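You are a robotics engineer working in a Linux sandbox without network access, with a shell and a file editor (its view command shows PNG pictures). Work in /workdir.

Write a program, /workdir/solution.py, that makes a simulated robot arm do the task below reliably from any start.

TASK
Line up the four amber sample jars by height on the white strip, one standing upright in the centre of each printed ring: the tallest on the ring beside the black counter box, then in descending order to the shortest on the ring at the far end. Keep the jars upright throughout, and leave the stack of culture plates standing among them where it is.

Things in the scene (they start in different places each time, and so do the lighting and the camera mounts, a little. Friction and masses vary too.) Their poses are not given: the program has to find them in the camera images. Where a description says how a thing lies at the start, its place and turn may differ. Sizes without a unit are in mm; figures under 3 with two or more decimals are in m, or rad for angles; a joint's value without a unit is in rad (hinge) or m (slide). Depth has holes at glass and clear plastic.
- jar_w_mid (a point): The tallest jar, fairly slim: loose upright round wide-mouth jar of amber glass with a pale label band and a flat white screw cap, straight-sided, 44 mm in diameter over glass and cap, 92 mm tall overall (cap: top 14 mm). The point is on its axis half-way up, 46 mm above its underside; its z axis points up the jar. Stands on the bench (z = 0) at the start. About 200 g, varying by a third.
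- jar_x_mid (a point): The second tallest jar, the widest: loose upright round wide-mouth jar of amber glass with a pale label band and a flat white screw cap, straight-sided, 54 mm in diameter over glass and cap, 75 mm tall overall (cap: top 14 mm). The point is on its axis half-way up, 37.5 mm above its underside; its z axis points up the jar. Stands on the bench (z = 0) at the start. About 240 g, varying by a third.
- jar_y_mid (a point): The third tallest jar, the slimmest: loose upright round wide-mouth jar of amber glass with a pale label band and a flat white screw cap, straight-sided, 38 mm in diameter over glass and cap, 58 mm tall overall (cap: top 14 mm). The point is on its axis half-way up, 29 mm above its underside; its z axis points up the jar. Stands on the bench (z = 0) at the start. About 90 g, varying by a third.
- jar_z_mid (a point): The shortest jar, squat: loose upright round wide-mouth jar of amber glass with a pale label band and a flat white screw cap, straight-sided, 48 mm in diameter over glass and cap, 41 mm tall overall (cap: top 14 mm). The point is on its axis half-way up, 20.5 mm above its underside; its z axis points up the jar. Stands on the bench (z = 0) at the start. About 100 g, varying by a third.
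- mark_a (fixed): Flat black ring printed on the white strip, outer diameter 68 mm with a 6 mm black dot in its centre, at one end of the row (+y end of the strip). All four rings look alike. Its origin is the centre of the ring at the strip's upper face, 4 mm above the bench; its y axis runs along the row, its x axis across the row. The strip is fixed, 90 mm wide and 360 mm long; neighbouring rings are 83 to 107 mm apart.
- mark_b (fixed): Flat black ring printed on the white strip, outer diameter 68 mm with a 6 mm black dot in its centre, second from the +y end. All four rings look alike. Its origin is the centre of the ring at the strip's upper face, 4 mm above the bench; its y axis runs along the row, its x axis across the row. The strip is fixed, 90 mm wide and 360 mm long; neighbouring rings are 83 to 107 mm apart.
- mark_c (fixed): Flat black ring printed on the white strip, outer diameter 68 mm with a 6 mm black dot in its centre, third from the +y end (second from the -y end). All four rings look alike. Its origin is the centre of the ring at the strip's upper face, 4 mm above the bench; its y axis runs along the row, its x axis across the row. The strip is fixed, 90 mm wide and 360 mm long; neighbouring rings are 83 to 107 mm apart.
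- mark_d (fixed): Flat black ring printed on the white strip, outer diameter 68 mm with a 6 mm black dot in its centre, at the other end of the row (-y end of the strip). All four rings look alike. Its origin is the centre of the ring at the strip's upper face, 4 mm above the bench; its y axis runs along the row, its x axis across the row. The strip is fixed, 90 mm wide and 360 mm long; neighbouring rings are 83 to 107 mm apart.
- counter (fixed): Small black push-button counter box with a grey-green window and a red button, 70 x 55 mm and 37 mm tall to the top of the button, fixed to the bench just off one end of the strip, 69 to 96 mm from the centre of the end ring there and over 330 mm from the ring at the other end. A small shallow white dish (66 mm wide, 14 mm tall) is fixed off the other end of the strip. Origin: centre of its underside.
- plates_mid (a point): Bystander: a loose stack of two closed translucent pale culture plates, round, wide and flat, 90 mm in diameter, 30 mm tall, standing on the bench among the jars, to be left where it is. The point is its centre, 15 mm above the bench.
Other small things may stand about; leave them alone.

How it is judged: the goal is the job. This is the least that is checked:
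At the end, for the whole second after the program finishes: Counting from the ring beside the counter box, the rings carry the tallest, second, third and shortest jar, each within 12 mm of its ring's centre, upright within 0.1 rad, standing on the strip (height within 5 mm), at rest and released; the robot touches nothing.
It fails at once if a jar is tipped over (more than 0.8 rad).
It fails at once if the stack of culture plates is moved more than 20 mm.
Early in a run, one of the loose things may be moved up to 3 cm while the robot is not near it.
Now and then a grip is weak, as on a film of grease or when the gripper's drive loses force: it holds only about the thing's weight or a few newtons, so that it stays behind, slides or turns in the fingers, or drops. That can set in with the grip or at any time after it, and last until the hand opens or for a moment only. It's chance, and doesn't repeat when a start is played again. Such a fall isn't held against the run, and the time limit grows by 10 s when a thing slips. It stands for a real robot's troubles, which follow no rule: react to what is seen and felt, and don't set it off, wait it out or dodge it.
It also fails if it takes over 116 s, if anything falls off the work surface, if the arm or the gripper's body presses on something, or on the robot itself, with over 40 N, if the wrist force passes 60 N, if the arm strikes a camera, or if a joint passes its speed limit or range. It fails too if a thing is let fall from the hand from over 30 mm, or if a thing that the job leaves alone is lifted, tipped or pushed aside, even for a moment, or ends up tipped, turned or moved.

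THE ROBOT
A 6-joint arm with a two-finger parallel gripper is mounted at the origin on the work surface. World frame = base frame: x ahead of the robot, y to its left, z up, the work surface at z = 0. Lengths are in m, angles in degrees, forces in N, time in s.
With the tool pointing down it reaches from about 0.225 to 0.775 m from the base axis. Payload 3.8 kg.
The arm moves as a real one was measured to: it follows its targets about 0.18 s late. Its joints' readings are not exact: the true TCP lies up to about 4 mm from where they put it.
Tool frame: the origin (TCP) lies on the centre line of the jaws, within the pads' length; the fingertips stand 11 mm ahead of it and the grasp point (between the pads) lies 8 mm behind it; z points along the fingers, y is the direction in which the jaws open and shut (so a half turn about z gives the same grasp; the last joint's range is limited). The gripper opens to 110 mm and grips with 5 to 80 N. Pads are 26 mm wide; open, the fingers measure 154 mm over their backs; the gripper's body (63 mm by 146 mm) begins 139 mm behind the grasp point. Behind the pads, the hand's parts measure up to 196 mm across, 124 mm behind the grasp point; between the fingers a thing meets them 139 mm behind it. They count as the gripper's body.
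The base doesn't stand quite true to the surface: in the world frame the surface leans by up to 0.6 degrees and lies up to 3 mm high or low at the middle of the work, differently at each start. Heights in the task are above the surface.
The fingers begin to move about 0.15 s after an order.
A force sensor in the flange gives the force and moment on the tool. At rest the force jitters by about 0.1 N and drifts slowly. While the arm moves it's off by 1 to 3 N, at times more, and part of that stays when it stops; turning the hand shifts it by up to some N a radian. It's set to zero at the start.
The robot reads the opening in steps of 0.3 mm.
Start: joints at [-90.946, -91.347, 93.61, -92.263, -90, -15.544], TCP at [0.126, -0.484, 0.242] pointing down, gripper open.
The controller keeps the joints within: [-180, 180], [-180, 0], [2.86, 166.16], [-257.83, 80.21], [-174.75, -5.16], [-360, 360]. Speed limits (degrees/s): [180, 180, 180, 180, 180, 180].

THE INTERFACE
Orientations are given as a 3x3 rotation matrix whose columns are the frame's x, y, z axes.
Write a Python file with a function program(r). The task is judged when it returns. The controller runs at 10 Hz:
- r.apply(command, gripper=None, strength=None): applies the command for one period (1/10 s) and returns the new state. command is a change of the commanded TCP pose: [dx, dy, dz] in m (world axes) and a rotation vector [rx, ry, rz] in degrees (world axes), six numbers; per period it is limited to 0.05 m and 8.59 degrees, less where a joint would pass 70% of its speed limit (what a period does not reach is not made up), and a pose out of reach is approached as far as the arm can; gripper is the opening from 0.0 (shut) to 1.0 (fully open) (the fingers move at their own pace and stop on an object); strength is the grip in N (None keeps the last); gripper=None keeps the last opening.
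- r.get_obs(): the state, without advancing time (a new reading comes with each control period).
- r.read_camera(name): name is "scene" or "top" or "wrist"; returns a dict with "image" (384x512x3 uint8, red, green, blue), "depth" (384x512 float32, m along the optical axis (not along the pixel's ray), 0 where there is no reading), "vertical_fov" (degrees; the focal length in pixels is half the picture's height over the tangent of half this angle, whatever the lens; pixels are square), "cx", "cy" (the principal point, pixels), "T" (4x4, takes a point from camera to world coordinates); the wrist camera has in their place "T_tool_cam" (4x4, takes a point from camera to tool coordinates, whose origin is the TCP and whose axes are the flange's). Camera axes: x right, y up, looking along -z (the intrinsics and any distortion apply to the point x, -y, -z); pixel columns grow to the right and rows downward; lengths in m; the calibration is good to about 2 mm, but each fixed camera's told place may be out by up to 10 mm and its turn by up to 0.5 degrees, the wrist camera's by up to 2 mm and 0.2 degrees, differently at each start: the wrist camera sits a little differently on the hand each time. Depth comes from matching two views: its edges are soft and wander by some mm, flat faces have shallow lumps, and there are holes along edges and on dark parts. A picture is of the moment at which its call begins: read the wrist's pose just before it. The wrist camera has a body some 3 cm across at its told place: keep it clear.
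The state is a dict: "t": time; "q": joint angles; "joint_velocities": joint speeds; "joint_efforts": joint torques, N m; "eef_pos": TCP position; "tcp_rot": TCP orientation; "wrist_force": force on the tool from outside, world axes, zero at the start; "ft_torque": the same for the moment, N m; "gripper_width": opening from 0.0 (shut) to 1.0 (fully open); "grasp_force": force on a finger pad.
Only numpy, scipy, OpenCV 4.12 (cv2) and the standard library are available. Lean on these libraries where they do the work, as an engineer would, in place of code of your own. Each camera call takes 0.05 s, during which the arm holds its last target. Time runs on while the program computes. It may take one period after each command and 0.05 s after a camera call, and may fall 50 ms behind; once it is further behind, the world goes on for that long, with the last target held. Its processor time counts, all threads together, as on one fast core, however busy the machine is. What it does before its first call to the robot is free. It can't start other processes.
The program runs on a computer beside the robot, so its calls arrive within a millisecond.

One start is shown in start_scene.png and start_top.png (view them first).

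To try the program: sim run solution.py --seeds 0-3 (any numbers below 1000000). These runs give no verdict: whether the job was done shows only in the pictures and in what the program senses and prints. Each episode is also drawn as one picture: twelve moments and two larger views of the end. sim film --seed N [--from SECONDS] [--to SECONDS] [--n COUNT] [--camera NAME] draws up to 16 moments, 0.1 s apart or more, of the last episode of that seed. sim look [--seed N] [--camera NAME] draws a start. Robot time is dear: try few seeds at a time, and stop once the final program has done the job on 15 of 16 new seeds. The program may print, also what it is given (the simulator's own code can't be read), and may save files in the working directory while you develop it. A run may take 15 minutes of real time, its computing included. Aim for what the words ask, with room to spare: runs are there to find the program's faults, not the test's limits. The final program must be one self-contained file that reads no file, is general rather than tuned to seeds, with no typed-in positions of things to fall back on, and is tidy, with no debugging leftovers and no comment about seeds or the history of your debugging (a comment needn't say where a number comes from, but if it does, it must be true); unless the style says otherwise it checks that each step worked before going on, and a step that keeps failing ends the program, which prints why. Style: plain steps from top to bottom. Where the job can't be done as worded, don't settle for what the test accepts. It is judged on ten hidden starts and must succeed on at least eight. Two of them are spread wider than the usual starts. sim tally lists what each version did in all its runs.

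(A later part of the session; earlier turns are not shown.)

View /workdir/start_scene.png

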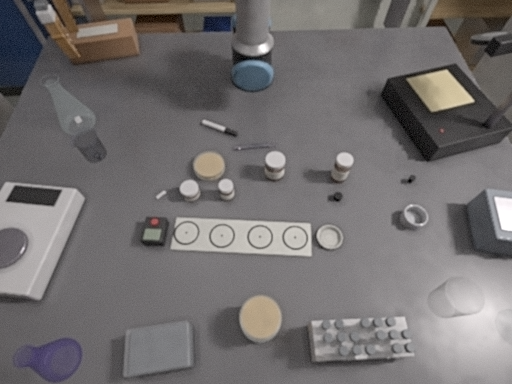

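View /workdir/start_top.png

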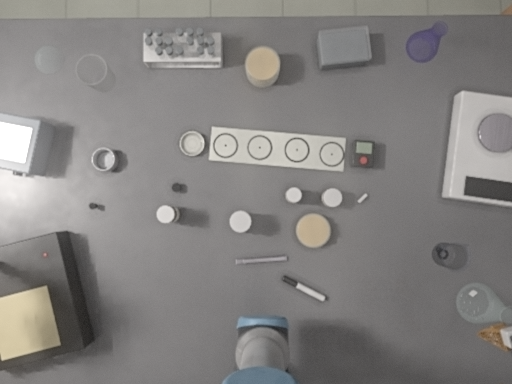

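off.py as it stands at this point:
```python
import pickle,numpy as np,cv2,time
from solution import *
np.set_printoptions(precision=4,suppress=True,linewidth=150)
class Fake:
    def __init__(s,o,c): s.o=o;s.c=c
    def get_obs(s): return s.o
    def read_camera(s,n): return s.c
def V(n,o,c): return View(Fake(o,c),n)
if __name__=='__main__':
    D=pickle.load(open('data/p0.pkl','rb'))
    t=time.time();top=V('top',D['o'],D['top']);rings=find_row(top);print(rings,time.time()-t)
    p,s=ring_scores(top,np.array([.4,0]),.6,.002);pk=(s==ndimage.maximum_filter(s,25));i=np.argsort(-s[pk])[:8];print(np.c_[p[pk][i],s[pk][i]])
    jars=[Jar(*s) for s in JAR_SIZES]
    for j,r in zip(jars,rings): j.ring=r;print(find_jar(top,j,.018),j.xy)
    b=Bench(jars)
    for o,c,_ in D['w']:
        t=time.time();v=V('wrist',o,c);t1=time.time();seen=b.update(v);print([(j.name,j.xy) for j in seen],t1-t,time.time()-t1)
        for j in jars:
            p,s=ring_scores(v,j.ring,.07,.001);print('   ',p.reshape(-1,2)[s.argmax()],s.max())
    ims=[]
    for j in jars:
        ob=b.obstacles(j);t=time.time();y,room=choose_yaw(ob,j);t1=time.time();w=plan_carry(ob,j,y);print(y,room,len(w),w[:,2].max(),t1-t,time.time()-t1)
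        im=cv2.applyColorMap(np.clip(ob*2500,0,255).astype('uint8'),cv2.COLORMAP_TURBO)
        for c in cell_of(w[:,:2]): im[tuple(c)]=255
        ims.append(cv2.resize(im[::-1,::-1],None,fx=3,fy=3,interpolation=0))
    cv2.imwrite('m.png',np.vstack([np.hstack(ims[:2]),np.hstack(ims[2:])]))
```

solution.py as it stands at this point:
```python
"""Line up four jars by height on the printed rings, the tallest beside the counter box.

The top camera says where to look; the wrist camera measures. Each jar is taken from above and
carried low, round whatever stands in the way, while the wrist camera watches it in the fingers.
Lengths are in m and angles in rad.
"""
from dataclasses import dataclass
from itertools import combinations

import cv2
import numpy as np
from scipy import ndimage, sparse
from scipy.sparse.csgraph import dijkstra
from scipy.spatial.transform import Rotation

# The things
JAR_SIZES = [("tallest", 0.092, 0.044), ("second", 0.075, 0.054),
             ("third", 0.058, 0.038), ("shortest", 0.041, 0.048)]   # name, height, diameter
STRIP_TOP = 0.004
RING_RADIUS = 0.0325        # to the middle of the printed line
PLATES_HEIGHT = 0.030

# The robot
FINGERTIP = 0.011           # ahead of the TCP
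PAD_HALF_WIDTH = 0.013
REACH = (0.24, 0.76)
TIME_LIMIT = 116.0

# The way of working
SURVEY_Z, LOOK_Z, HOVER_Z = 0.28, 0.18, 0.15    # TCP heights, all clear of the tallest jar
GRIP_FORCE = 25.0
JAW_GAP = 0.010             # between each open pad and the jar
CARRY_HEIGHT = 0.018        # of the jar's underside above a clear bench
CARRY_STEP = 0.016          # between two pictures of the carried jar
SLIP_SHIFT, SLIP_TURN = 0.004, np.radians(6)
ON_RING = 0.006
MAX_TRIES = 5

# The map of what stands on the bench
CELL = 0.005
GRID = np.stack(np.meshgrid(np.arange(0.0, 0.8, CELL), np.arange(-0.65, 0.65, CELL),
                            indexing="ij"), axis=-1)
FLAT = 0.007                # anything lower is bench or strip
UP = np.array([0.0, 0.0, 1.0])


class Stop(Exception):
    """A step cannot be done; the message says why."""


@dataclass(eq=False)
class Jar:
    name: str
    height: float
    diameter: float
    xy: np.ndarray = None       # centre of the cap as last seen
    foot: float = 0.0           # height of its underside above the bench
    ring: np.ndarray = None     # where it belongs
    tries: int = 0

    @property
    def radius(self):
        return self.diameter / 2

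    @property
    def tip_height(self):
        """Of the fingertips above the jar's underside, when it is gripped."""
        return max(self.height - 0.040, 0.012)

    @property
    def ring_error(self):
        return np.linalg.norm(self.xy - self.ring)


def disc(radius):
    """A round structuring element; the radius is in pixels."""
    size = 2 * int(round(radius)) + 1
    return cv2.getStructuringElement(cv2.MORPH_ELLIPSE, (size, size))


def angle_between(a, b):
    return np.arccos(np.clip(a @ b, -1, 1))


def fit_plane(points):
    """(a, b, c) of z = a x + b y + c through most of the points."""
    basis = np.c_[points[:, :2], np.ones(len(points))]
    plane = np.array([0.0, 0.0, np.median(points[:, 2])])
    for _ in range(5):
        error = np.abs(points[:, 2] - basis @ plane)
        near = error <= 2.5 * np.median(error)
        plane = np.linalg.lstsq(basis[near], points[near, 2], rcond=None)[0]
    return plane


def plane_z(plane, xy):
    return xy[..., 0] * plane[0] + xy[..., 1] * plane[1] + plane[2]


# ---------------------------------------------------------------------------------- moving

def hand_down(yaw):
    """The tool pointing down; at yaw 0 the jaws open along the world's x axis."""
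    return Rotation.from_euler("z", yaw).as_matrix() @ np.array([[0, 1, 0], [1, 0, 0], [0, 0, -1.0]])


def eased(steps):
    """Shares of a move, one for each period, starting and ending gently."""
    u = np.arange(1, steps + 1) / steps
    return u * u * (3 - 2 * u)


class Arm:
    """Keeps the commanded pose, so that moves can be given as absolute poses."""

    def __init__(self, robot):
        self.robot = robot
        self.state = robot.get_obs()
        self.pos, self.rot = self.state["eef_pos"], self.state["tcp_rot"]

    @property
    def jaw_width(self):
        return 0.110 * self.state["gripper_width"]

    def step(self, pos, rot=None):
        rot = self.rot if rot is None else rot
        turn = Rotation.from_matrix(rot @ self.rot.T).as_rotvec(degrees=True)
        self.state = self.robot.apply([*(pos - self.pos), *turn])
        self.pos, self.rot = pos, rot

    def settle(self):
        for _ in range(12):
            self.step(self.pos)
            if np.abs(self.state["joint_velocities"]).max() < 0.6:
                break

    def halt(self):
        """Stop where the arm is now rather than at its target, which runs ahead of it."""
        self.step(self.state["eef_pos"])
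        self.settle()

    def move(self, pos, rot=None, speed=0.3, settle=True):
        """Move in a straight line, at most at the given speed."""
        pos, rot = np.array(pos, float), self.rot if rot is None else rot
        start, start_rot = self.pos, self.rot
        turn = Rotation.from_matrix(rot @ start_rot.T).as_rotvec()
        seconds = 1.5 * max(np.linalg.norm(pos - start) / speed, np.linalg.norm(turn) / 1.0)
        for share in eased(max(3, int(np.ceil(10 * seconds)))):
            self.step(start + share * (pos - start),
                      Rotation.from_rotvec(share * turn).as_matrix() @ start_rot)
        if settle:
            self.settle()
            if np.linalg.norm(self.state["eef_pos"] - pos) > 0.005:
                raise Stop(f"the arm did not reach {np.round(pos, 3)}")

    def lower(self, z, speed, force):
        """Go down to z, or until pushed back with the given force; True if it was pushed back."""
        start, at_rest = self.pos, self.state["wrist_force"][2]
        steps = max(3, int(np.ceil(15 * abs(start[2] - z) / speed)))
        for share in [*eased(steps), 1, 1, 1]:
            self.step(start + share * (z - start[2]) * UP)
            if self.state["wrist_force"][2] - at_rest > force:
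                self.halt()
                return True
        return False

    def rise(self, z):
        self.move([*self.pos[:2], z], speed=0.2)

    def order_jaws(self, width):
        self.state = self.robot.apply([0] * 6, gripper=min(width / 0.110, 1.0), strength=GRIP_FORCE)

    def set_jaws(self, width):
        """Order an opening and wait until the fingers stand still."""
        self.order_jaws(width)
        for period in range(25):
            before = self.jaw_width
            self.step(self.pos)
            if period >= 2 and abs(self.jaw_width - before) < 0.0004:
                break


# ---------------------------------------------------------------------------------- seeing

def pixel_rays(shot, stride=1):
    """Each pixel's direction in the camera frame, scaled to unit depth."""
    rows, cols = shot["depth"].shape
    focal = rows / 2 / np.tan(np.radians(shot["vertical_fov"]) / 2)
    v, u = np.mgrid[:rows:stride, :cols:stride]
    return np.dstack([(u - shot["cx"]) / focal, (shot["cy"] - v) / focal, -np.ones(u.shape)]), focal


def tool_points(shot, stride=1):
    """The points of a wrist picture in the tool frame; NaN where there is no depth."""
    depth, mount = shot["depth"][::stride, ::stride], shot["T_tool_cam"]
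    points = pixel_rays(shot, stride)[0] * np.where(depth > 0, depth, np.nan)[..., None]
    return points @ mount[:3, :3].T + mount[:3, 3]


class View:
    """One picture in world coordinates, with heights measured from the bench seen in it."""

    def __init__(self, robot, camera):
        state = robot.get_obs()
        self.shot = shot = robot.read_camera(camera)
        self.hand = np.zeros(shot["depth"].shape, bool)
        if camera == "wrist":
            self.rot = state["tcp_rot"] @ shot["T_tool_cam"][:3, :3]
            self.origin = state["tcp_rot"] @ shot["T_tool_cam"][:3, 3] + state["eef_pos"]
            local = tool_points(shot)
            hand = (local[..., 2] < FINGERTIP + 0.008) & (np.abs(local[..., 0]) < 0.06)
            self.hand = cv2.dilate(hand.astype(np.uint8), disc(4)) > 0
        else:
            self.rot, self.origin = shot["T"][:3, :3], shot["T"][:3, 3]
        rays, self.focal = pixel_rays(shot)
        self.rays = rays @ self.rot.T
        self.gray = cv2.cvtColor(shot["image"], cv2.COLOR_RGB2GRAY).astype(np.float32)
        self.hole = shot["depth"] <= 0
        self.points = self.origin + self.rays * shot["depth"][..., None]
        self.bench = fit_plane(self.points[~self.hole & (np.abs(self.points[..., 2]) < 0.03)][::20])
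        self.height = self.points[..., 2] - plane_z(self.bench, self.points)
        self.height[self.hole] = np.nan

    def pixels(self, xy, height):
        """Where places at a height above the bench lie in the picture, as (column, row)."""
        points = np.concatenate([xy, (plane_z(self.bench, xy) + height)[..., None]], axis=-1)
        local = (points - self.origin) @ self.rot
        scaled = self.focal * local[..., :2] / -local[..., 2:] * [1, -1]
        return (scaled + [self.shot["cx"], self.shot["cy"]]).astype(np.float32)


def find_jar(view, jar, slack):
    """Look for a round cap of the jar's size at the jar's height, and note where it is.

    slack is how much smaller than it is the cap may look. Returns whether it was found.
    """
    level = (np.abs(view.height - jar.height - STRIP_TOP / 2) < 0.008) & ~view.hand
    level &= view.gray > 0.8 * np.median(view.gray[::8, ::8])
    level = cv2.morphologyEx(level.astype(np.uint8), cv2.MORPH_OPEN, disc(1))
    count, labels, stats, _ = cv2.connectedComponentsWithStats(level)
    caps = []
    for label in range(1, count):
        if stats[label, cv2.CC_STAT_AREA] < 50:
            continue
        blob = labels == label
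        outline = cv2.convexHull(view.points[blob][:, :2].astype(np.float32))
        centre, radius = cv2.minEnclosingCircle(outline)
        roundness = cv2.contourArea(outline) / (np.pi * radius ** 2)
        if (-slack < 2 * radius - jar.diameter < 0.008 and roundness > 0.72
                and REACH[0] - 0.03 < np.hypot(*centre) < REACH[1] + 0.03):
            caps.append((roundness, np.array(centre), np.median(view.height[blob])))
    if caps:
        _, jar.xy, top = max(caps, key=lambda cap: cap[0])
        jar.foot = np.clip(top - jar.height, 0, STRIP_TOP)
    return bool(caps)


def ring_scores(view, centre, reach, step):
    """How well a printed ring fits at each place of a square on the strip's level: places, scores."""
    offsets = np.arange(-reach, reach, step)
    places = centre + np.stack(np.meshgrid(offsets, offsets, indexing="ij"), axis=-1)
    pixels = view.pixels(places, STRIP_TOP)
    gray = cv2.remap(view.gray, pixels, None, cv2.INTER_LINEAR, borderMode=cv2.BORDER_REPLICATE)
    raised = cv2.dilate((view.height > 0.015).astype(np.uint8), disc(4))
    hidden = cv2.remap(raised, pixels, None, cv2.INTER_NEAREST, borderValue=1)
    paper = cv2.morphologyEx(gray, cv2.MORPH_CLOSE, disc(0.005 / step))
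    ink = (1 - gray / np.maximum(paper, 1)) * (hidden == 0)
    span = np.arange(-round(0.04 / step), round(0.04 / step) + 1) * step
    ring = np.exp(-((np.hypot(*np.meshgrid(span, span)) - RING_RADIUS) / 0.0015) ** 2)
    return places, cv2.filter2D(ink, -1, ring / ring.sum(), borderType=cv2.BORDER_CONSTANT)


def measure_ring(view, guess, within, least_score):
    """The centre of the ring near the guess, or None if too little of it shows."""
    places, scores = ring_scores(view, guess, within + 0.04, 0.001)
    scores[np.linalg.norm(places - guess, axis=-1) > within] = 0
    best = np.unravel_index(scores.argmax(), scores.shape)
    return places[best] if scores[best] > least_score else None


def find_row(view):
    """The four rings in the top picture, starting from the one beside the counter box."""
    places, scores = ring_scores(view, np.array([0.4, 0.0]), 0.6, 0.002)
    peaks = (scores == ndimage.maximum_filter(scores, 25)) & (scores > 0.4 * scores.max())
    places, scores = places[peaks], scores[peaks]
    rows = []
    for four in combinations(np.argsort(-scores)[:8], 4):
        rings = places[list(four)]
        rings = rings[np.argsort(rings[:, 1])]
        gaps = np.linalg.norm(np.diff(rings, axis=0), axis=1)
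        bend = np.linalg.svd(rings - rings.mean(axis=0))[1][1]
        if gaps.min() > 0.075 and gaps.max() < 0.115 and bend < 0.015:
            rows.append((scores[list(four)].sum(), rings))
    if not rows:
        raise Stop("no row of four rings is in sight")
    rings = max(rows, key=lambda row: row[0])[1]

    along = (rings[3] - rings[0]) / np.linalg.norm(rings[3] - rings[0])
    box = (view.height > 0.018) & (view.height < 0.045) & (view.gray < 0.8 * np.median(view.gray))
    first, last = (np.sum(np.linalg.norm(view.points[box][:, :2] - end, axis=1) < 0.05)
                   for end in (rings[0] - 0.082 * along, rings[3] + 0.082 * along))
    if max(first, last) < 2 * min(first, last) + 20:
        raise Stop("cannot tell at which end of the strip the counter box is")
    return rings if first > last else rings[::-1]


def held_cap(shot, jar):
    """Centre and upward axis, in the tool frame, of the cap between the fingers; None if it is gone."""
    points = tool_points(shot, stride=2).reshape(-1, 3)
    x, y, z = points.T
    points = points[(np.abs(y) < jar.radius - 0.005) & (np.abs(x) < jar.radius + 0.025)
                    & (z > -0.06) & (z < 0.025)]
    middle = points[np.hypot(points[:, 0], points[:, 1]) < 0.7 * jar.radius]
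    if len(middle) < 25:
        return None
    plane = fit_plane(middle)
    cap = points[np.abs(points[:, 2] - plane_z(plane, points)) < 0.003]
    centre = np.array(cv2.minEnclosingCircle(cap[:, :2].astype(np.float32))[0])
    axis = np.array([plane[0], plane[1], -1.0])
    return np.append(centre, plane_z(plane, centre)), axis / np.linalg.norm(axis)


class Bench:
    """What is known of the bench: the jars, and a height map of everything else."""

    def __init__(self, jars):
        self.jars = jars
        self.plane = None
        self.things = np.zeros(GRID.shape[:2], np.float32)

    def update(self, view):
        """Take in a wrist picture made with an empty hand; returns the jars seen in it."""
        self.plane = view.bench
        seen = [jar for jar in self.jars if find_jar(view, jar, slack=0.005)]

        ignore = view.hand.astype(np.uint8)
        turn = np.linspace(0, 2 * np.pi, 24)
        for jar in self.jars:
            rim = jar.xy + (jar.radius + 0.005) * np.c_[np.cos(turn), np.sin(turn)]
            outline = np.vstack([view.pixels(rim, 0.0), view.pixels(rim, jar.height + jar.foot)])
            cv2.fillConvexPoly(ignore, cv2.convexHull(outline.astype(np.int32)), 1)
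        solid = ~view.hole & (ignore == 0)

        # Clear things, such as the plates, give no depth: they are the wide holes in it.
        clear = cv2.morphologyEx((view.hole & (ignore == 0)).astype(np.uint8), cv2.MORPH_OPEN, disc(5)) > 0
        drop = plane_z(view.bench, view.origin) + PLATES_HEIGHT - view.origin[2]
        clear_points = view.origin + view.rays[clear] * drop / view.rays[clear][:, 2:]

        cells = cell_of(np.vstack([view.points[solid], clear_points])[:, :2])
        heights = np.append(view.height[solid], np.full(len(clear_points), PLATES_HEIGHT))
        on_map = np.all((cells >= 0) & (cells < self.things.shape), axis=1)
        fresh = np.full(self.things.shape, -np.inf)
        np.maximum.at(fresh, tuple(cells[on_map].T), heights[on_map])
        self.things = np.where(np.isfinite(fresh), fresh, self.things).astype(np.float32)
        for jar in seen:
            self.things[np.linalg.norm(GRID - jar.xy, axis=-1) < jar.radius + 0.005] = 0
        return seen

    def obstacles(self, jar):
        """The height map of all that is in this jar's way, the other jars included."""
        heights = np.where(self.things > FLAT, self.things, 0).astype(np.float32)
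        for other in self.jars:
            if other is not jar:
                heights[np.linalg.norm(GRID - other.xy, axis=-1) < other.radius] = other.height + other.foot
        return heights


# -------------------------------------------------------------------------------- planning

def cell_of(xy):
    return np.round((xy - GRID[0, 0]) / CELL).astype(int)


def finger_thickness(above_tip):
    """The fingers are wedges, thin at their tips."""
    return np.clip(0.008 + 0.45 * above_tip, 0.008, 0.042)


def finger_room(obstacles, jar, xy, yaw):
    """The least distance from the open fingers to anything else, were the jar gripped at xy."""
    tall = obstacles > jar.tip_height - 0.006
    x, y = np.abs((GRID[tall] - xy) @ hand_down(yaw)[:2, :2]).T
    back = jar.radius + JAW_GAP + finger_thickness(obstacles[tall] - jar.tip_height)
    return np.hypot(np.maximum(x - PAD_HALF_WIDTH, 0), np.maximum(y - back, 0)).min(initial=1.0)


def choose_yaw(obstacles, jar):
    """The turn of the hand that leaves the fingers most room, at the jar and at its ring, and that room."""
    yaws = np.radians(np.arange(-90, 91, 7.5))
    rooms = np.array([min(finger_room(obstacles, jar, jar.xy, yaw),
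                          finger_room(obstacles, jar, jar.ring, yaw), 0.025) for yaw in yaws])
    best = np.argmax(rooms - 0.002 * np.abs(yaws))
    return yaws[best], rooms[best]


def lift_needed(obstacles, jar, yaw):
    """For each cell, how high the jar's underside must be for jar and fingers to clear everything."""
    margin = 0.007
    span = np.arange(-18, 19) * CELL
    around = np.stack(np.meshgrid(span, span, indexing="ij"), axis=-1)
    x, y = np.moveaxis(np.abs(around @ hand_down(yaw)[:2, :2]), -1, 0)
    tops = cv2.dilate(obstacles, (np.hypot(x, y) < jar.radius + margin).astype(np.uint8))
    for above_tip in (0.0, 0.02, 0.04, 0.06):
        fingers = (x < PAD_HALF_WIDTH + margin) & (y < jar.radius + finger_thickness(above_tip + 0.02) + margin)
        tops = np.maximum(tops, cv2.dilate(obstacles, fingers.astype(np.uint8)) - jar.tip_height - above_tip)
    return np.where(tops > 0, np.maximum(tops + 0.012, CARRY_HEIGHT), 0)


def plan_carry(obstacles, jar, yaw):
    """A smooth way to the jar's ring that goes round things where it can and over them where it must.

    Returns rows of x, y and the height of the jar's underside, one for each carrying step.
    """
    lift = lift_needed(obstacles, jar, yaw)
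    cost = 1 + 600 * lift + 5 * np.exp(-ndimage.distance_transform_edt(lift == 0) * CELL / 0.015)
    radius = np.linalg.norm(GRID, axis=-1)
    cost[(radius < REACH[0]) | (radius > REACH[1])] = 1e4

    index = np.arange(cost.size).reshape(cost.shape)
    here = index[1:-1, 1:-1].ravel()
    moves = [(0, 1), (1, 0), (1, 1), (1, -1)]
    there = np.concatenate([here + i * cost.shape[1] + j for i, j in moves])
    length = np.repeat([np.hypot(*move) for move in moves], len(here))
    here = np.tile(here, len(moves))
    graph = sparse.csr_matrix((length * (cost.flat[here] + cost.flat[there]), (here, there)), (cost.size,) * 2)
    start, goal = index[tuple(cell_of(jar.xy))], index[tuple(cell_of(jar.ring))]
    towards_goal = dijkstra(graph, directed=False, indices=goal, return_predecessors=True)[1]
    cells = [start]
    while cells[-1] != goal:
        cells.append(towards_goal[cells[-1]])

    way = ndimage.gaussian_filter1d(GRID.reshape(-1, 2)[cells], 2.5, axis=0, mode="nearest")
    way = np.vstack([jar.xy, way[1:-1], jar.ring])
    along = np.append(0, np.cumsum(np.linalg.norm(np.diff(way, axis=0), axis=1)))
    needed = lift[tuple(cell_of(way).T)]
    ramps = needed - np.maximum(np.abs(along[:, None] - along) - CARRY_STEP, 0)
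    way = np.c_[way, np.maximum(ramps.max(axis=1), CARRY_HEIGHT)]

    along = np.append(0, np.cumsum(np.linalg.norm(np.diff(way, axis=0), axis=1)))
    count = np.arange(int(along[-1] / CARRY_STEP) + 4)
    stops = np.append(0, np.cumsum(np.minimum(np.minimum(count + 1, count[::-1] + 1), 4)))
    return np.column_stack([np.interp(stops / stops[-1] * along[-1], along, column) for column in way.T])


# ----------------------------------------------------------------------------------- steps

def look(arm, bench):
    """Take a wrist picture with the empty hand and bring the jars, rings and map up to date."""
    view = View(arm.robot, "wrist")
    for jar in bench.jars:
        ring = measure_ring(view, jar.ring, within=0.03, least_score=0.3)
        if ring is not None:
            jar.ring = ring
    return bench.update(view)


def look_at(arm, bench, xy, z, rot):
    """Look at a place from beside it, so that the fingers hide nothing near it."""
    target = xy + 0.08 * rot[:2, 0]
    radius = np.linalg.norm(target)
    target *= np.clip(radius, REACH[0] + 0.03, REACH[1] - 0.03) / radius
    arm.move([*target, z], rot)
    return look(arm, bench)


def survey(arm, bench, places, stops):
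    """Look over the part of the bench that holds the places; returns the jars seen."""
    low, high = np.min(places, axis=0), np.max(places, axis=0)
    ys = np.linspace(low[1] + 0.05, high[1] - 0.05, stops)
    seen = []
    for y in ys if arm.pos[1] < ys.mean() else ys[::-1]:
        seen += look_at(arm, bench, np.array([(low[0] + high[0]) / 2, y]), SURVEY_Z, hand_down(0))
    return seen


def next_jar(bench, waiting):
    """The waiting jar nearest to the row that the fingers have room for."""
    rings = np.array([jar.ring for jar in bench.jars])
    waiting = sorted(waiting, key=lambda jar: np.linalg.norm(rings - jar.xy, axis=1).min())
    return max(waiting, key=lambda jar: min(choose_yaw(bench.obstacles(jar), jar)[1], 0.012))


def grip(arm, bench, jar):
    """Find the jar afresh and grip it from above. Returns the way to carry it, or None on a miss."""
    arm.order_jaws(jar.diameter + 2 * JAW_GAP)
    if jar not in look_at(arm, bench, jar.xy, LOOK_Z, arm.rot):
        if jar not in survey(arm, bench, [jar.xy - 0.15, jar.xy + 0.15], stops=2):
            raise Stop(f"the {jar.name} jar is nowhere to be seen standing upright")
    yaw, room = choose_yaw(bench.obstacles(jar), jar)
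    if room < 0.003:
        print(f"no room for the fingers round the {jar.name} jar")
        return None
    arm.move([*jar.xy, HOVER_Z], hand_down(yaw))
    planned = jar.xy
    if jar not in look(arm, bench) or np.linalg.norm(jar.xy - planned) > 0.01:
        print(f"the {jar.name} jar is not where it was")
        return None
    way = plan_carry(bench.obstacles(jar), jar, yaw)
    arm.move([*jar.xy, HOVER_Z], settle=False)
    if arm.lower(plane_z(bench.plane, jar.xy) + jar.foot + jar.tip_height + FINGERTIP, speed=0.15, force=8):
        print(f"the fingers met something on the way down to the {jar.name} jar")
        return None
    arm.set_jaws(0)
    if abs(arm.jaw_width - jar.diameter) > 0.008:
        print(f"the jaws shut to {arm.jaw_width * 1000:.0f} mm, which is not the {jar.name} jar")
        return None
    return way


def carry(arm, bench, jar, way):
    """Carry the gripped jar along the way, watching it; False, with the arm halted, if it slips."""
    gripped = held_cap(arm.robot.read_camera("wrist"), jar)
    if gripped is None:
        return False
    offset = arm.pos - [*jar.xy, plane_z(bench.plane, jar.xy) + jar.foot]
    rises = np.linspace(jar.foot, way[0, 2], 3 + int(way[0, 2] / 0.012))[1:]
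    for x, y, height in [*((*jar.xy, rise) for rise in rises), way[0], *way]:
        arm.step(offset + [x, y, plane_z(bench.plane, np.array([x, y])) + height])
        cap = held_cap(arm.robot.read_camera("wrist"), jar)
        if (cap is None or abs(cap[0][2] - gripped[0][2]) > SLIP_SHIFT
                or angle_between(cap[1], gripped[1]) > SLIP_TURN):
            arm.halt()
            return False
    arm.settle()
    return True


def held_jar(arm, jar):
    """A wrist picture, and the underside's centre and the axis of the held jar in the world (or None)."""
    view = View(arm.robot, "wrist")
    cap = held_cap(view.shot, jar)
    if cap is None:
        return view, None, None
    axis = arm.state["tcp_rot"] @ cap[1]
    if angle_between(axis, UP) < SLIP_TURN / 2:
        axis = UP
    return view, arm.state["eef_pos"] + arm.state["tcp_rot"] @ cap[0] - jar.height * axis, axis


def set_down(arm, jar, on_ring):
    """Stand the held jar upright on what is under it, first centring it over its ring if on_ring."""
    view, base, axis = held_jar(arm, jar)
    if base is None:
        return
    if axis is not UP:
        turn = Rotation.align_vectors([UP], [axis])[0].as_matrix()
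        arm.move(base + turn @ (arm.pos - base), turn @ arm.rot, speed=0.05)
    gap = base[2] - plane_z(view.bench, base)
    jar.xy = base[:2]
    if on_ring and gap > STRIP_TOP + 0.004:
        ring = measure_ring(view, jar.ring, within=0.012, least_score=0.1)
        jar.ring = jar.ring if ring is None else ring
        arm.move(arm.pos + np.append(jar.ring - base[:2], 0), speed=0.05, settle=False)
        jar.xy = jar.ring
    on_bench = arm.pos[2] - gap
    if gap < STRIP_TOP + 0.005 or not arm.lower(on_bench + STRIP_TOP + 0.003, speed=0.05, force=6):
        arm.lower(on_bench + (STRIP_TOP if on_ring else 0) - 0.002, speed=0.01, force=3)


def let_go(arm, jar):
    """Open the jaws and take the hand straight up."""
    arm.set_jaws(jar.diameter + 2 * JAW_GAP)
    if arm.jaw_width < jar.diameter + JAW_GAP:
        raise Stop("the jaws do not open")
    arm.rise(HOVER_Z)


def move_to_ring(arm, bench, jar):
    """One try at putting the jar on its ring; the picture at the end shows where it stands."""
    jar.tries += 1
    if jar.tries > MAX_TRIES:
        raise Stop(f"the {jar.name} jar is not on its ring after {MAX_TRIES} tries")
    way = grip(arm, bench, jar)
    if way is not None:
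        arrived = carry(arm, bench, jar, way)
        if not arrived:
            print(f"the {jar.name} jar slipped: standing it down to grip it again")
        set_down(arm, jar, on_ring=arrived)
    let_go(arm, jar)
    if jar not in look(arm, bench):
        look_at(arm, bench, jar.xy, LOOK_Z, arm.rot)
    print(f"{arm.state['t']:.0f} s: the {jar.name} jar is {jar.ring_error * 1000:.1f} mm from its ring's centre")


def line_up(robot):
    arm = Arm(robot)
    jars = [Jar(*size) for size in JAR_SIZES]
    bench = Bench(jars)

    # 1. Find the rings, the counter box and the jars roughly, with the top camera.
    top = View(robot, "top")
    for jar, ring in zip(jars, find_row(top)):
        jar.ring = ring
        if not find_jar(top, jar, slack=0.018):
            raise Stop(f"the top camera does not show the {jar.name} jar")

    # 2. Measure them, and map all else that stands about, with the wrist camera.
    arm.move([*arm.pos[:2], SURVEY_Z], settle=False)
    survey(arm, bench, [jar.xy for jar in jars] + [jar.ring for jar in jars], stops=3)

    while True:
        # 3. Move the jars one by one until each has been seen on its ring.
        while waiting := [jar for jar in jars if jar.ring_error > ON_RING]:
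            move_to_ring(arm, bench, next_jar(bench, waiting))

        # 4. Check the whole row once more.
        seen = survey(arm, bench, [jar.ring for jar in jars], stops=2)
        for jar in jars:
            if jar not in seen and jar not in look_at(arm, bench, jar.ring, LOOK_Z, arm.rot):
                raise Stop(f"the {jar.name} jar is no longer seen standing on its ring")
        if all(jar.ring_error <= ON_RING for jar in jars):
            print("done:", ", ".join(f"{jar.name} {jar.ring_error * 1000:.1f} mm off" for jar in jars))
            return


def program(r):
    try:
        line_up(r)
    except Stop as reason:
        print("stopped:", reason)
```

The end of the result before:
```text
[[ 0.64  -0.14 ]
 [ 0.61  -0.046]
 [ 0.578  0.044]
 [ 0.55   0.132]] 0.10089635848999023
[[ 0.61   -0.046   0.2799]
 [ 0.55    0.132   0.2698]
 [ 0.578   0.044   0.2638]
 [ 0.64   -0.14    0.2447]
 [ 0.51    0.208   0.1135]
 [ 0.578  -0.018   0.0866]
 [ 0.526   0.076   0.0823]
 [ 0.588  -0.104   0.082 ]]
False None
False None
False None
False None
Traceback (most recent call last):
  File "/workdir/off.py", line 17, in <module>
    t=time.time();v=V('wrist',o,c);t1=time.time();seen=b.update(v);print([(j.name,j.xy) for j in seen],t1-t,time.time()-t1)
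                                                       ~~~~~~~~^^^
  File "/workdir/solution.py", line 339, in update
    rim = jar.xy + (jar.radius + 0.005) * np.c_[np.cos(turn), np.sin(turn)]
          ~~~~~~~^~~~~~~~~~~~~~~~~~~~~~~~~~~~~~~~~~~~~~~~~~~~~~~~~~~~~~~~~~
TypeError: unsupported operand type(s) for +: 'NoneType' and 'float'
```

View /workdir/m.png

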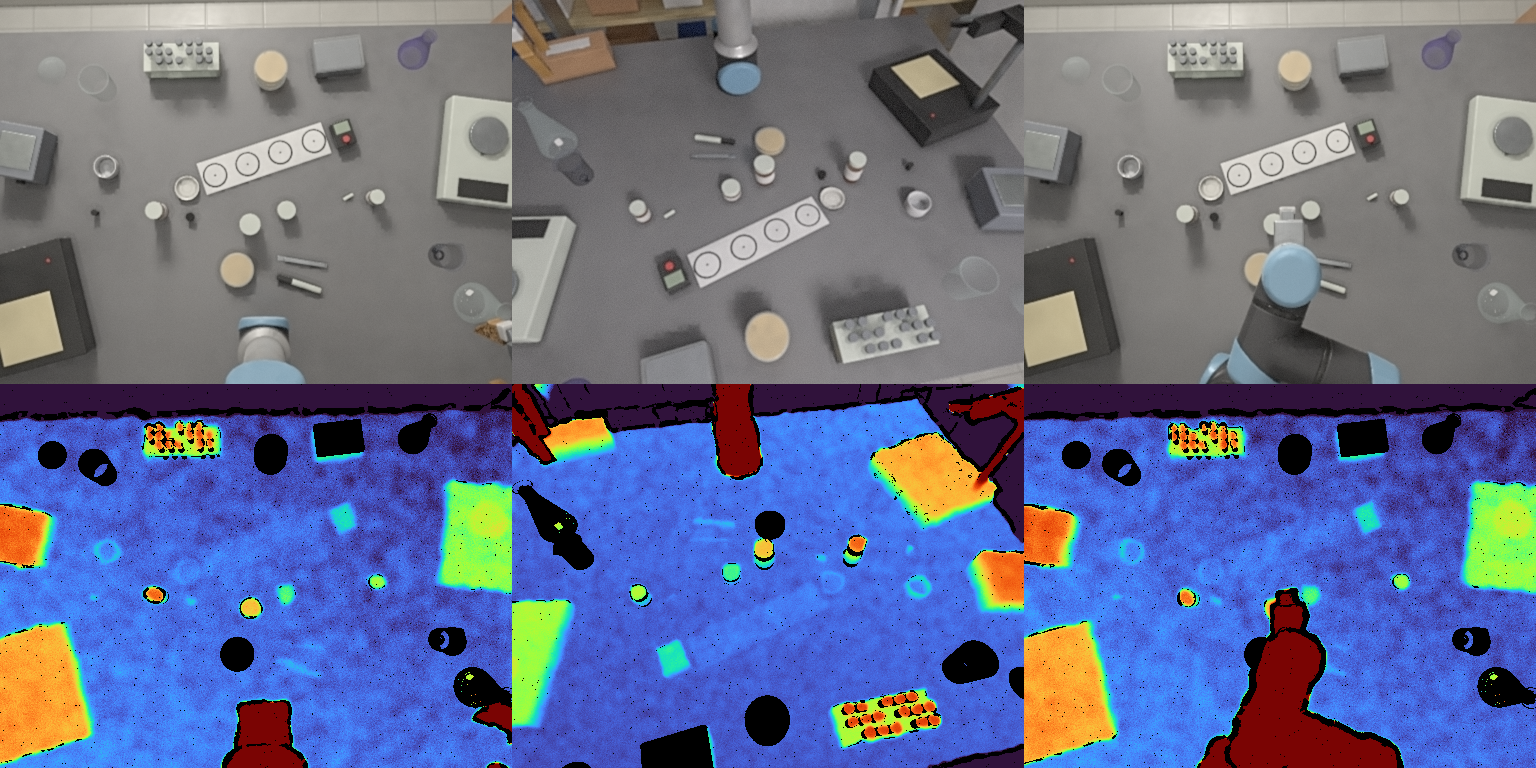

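```bash
cd /workdir; mkdir -p tops; cat > probe2.py <<'E'
import pickle,os
def program(r):
    o=r.get_obs();D=dict(o=o,top=r.read_camera('top'),scene=r.read_camera('scene'))
    pickle.dump(D,open('tops/t%02d.pkl'%len(os.listdir('tops')),'wb'))
E
for s in 2 3 4 5 6 7 8 9 10 11 12 13; do sim run probe2.py --seeds $s | head -1; done; cp data/p0.pkl tops/t99.pkl
cat > t.py <<'E'
from off import *
import glob
ims=[]
for f in sorted(glob.glob('tops/*'))[:6]:
    D=pickle.load(open(f,'rb'));v=V('top',D['o'],D['top'])
    h=cv2.applyColorMap(np.clip((np.nan_to_num(v.height)+.01)/.12*255,0,255).astype('uint8'),cv2.COLORMAP_TURBO);h[v.hole]=0
    ims.append(cv2.resize(np.hstack([D['top']['image'][140:290,100:410,::-1],h[140:290,100:410]]),None,fx=2,fy=2,interpolation=0))
cv2.imwrite('m.png',np.vstack(ims))
E
python3 t.py
```

View /workdir/m.png

```text
seed 2: ran (1.4 s)
seed 3: ran (1.4 s)
seed 4: ran (1.4 s)
seed 5: ran (1.4 s)
seed 6: ran (1.4 s)
seed 7: ran (1.4 s)
seed 8: ran (1.4 s)
seed 9: ran (1.4 s)
seed 10: ran (1.4 s)
seed 11: ran (1.4 s)
seed 12: ran (1.4 s)
seed 13: ran (1.4 s)
```

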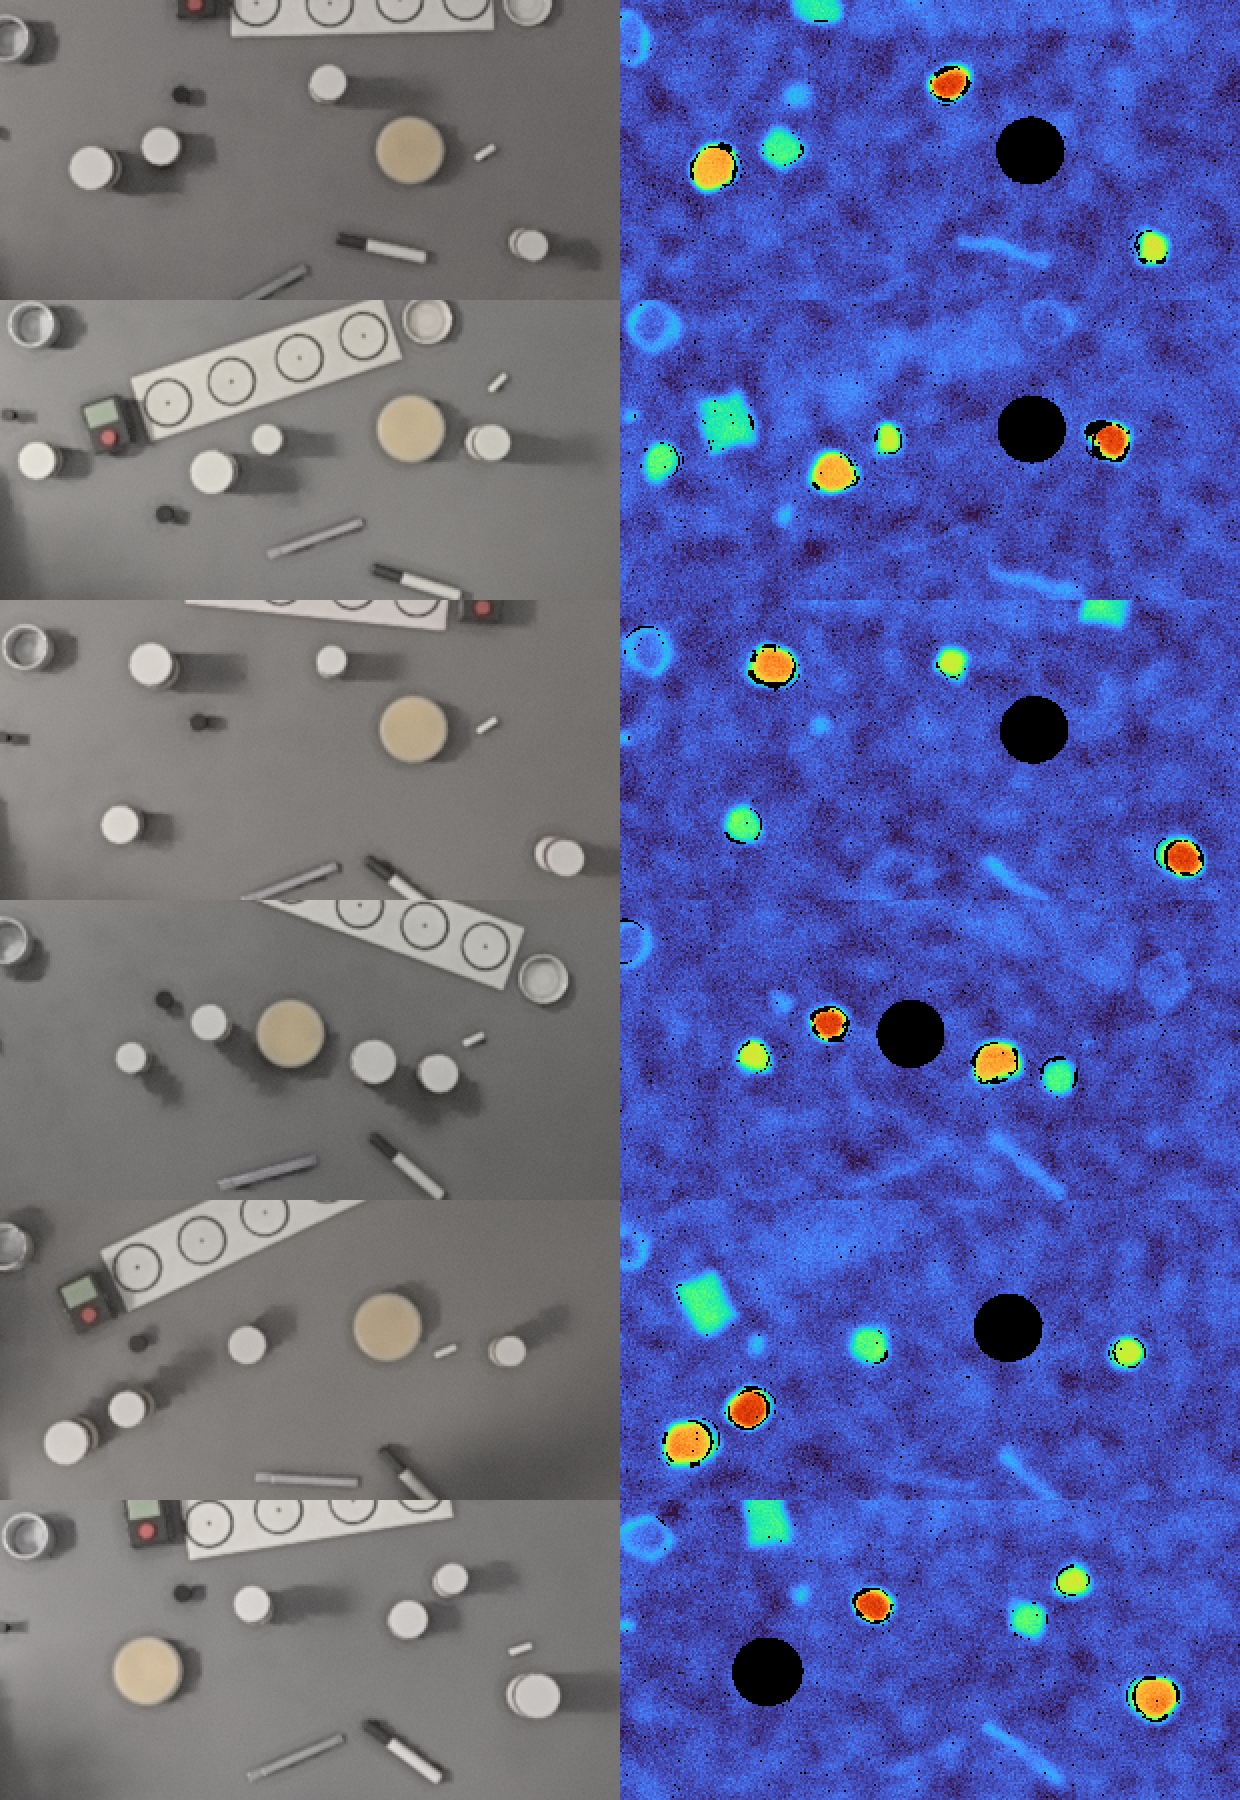

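```bash
cd /workdir; python3 - <<'E'
s=open('solution.py').read()
a=s.index('def find_jar(');b=s.index('def ring_scores')
s=s[:a]+'''def blobs(mask, least_area):
    """The connected parts of a mask, specks and threads left out."""
    mask = cv2.morphologyEx(mask.astype(np.uint8), cv2.MORPH_OPEN, disc(1))
    count, labels, stats, _ = cv2.connectedComponentsWithStats(mask)
    return [labels == label for label in range(1, count) if stats[label, cv2.CC_STAT_AREA] >= least_area]


def spot_jars(view, jars):
    """Rough places of the jars: the pale raised spots of the top picture that best match their sizes."""
    spots = []
    for blob in blobs((view.height > 0.028) & (view.gray > np.median(view.gray)), least_area=50):
        xy = np.median(view.points[blob][:, :2], axis=0)
        diameter = 2 * np.sqrt(blob.sum() / np.pi) * np.median(view.shot["depth"][blob]) / view.focal
        if REACH[0] - 0.03 < np.linalg.norm(xy) < REACH[1] + 0.03:
            spots.append((xy, np.percentile(view.height[blob], 70), diameter))
    if len(spots) < len(jars):
        raise Stop("the top camera does not show four jars")
    misfit = np.array([[abs(height - jar.height) + 0.7 * abs(diameter - jar.diameter)
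                        for _, height, diameter in spots] for jar in jars])
    rows, columns = linear_sum_assignment(misfit)
    if misfit[rows, columns].max() > 0.025:
        raise Stop("what the top camera shows does not match the four jars")
    return [spots[column][0] for column in columns]


def measure_jar(view, jar):
    """Look for a whole round cap of the jar's size and height, and note where it is; True if found."""
    level = (np.abs(view.height - jar.height - STRIP_TOP / 2) < 0.008) & ~view.hand
    caps = []
    for blob in blobs(level, least_area=150):
        outline = cv2.convexHull(view.points[blob][:, :2].astype(np.float32))
        centre, radius = cv2.minEnclosingCircle(outline)
        roundness = cv2.contourArea(outline) / (np.pi * radius ** 2)
        distance = np.linalg.norm(centre - jar.xy)
        if abs(radius - jar.radius) < 0.004 and roundness > 0.75 and distance < 0.15:
            caps.append((distance, np.array(centre), np.median(view.height[blob])))
    if caps:
        _, jar.xy, top = min(caps, key=lambda cap: cap[0])
        jar.foot = np.clip(top - jar.height, 0, STRIP_TOP)
    return bool(caps)


'''+s[b:]
s=s.replace('find_jar(view, jar, slack=0.005)','measure_jar(view, jar)')
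s=s.replace('''    for jar, ring in zip(jars, find_row(top)):
        jar.ring = ring
        if not find_jar(top, jar, slack=0.018):
            raise Stop(f"the top camera does not show the {jar.name} jar")
''','''    for jar, xy, ring in zip(jars, spot_jars(top, jars), find_row(top)):
        jar.xy, jar.ring = xy, ring
''')
s=s.replace('from scipy.sparse.csgraph','from scipy.optimize import linear_sum_assignment\nfrom scipy.sparse.csgraph')
open('solution.py','w').write(s)
s=open('off.py').read()
s=s.replace("for j,r in zip(jars,rings): j.ring=r;print(find_jar(top,j,.018),j.xy)","for j,r,xy in zip(jars,rings,spot_jars(top,jars)): j.ring=r;j.xy=xy")
open('off.py','w').write(s)
E
cat > t.py <<'E'
from off import *
import glob,solution
L=solution.linear_sum_assignment
def l(m):
    r,c=L(m);o=np.delete(m,c,1);print('misfit',m[r,c],'others',o.min(initial=1));return r,c
solution.linear_sum_assignment=l
ims=[]
for f in sorted(glob.glob('tops/*'))[1:]:
    D=pickle.load(open(f,'rb'));v=V('top',D['o'],D['top']);im=D['top']['image'][...,::-1].copy()
    jars=[Jar(*s) for s in JAR_SIZES]
    for j,a,b in zip(jars,spot_jars(v,jars),find_row(v)):
        cv2.line(im,tuple(v.pixels(a,j.height).astype(int).tolist()),tuple(v.pixels(b,.004).astype(int).tolist()),(0,0,255) if j is jars[0] else (0,255,0))
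    ims.append(im[50:330,50:460])
cv2.imwrite('m2.png',np.vstack([np.hstack(ims[i:i+3]) for i in(0,3,6,9)]))
E
python3 t.py; python3 off.py
```

View /workdir/m.png

View /workdir/m2.png

```text
misfit [0.0049 0.0051 0.0068 0.0057] others 0.013742404657329507
misfit [0.0037 0.0046 0.0038 0.0045] others 0.014815441470974858
misfit [0.0063 0.0038 0.002  0.0108] others 0.07785675201947095
misfit [0.0013 0.0013 0.0034 0.0043] others 0.010870538330219462
misfit [0.0052 0.0023 0.0021 0.0079] others 0.007362675055274982
misfit [0.0007 0.0037 0.0059 0.0095] others 0.007626031199926191
misfit [0.0067 0.0006 0.0026 0.0055] others 0.017209012082746337
misfit [0.0072 0.0022 0.0074 0.0047] others 0.007403072375045102
misfit [0.0061 0.0035 0.0024 0.0052] others 0.018181261597258098
misfit [0.0016 0.0011 0.0079 0.0046] others 0.027166756554050896
misfit [0.0031 0.0029 0.0088 0.0066] others 0.08391554293743221
misfit [0.0061 0.0044 0.0044 0.0036] others 0.021362900468010475
[[ 0.64  -0.14 ]
 [ 0.61  -0.046]
 [ 0.578  0.044]
 [ 0.55   0.132]] 0.060384273529052734
[[ 0.61   -0.046   0.2799]
 [ 0.55    0.132   0.2698]
 [ 0.578   0.044   0.2638]
 [ 0.64   -0.14    0.2447]
 [ 0.51    0.208   0.1135]
 [ 0.578  -0.018   0.0866]
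 [ 0.526   0.076   0.0823]
 [ 0.588  -0.104   0.082 ]]
[('second', array([0.422 , 0.0267])), ('third', array([ 0.4872, -0.3022]))] 0.013982057571411133 0.021717309951782227
    [ 0.647 -0.148] 0.41603962
    [ 0.615 -0.055] 0.15202883
    [0.541 0.108] 0.0017181905
    [0.538 0.118] 0.0077278754
[('second', array([0.4213, 0.0275])), ('shortest', array([ 0.4582, -0.068 ]))] 0.0161588191986084 0.019961833953857422
    [ 0.648 -0.147] 0.49110237
    [ 0.618 -0.055] 0.46729723
    [0.586 0.034] 0.4540248
    [0.555 0.123] 0.10188205
[('second', array([0.4229, 0.0299]))] 0.013483285903930664 0.01945662498474121
    [ 0.661 -0.102] 0.060500387
    [ 0.619 -0.055] 0.44579044
    [0.588 0.035] 0.48080415
    [0.558 0.123] 0.46434292
[('second', array([0.4229, 0.0289]))] 0.012958526611328125 0.017163515090942383
    [ 0.57 -0.21] 0.0
    [ 0.619 -0.056] 0.16943936
    [0.588 0.034] 0.5190633
    [0.558 0.123] 0.4902084
[('shortest', array([ 0.4584, -0.0677]))] 0.013337850570678711 0.017451763153076172
    [ 0.648 -0.148] 0.5419446
    [ 0.618 -0.055] 0.46069914
    [0.586 0.034] 0.43770742
    [0.581 0.096] 0.056873772
[('third', array([ 0.4872, -0.3053]))] 0.013970136642456055 0.018489599227905273
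    [ 0.646 -0.149] 0.35984254
    [ 0.615 -0.056] 0.111016475
    [ 0.508 -0.026] 0.0
    [0.48  0.062] 0.0
0.1308996938995747 0.019563491414957918 60 0.018 0.005270719528198242 0.016580820083618164
0.0 0.025 18 0.022826580330729485 0.006117343902587891 0.01736140251159668
0.0 0.025 39 0.019526969641447067 0.006875276565551758 0.017153501510620117
0.2617993877991494 0.0008511309672706753 20 0.019130399450659752 0.007485389709472656 0.01665973663330078
```

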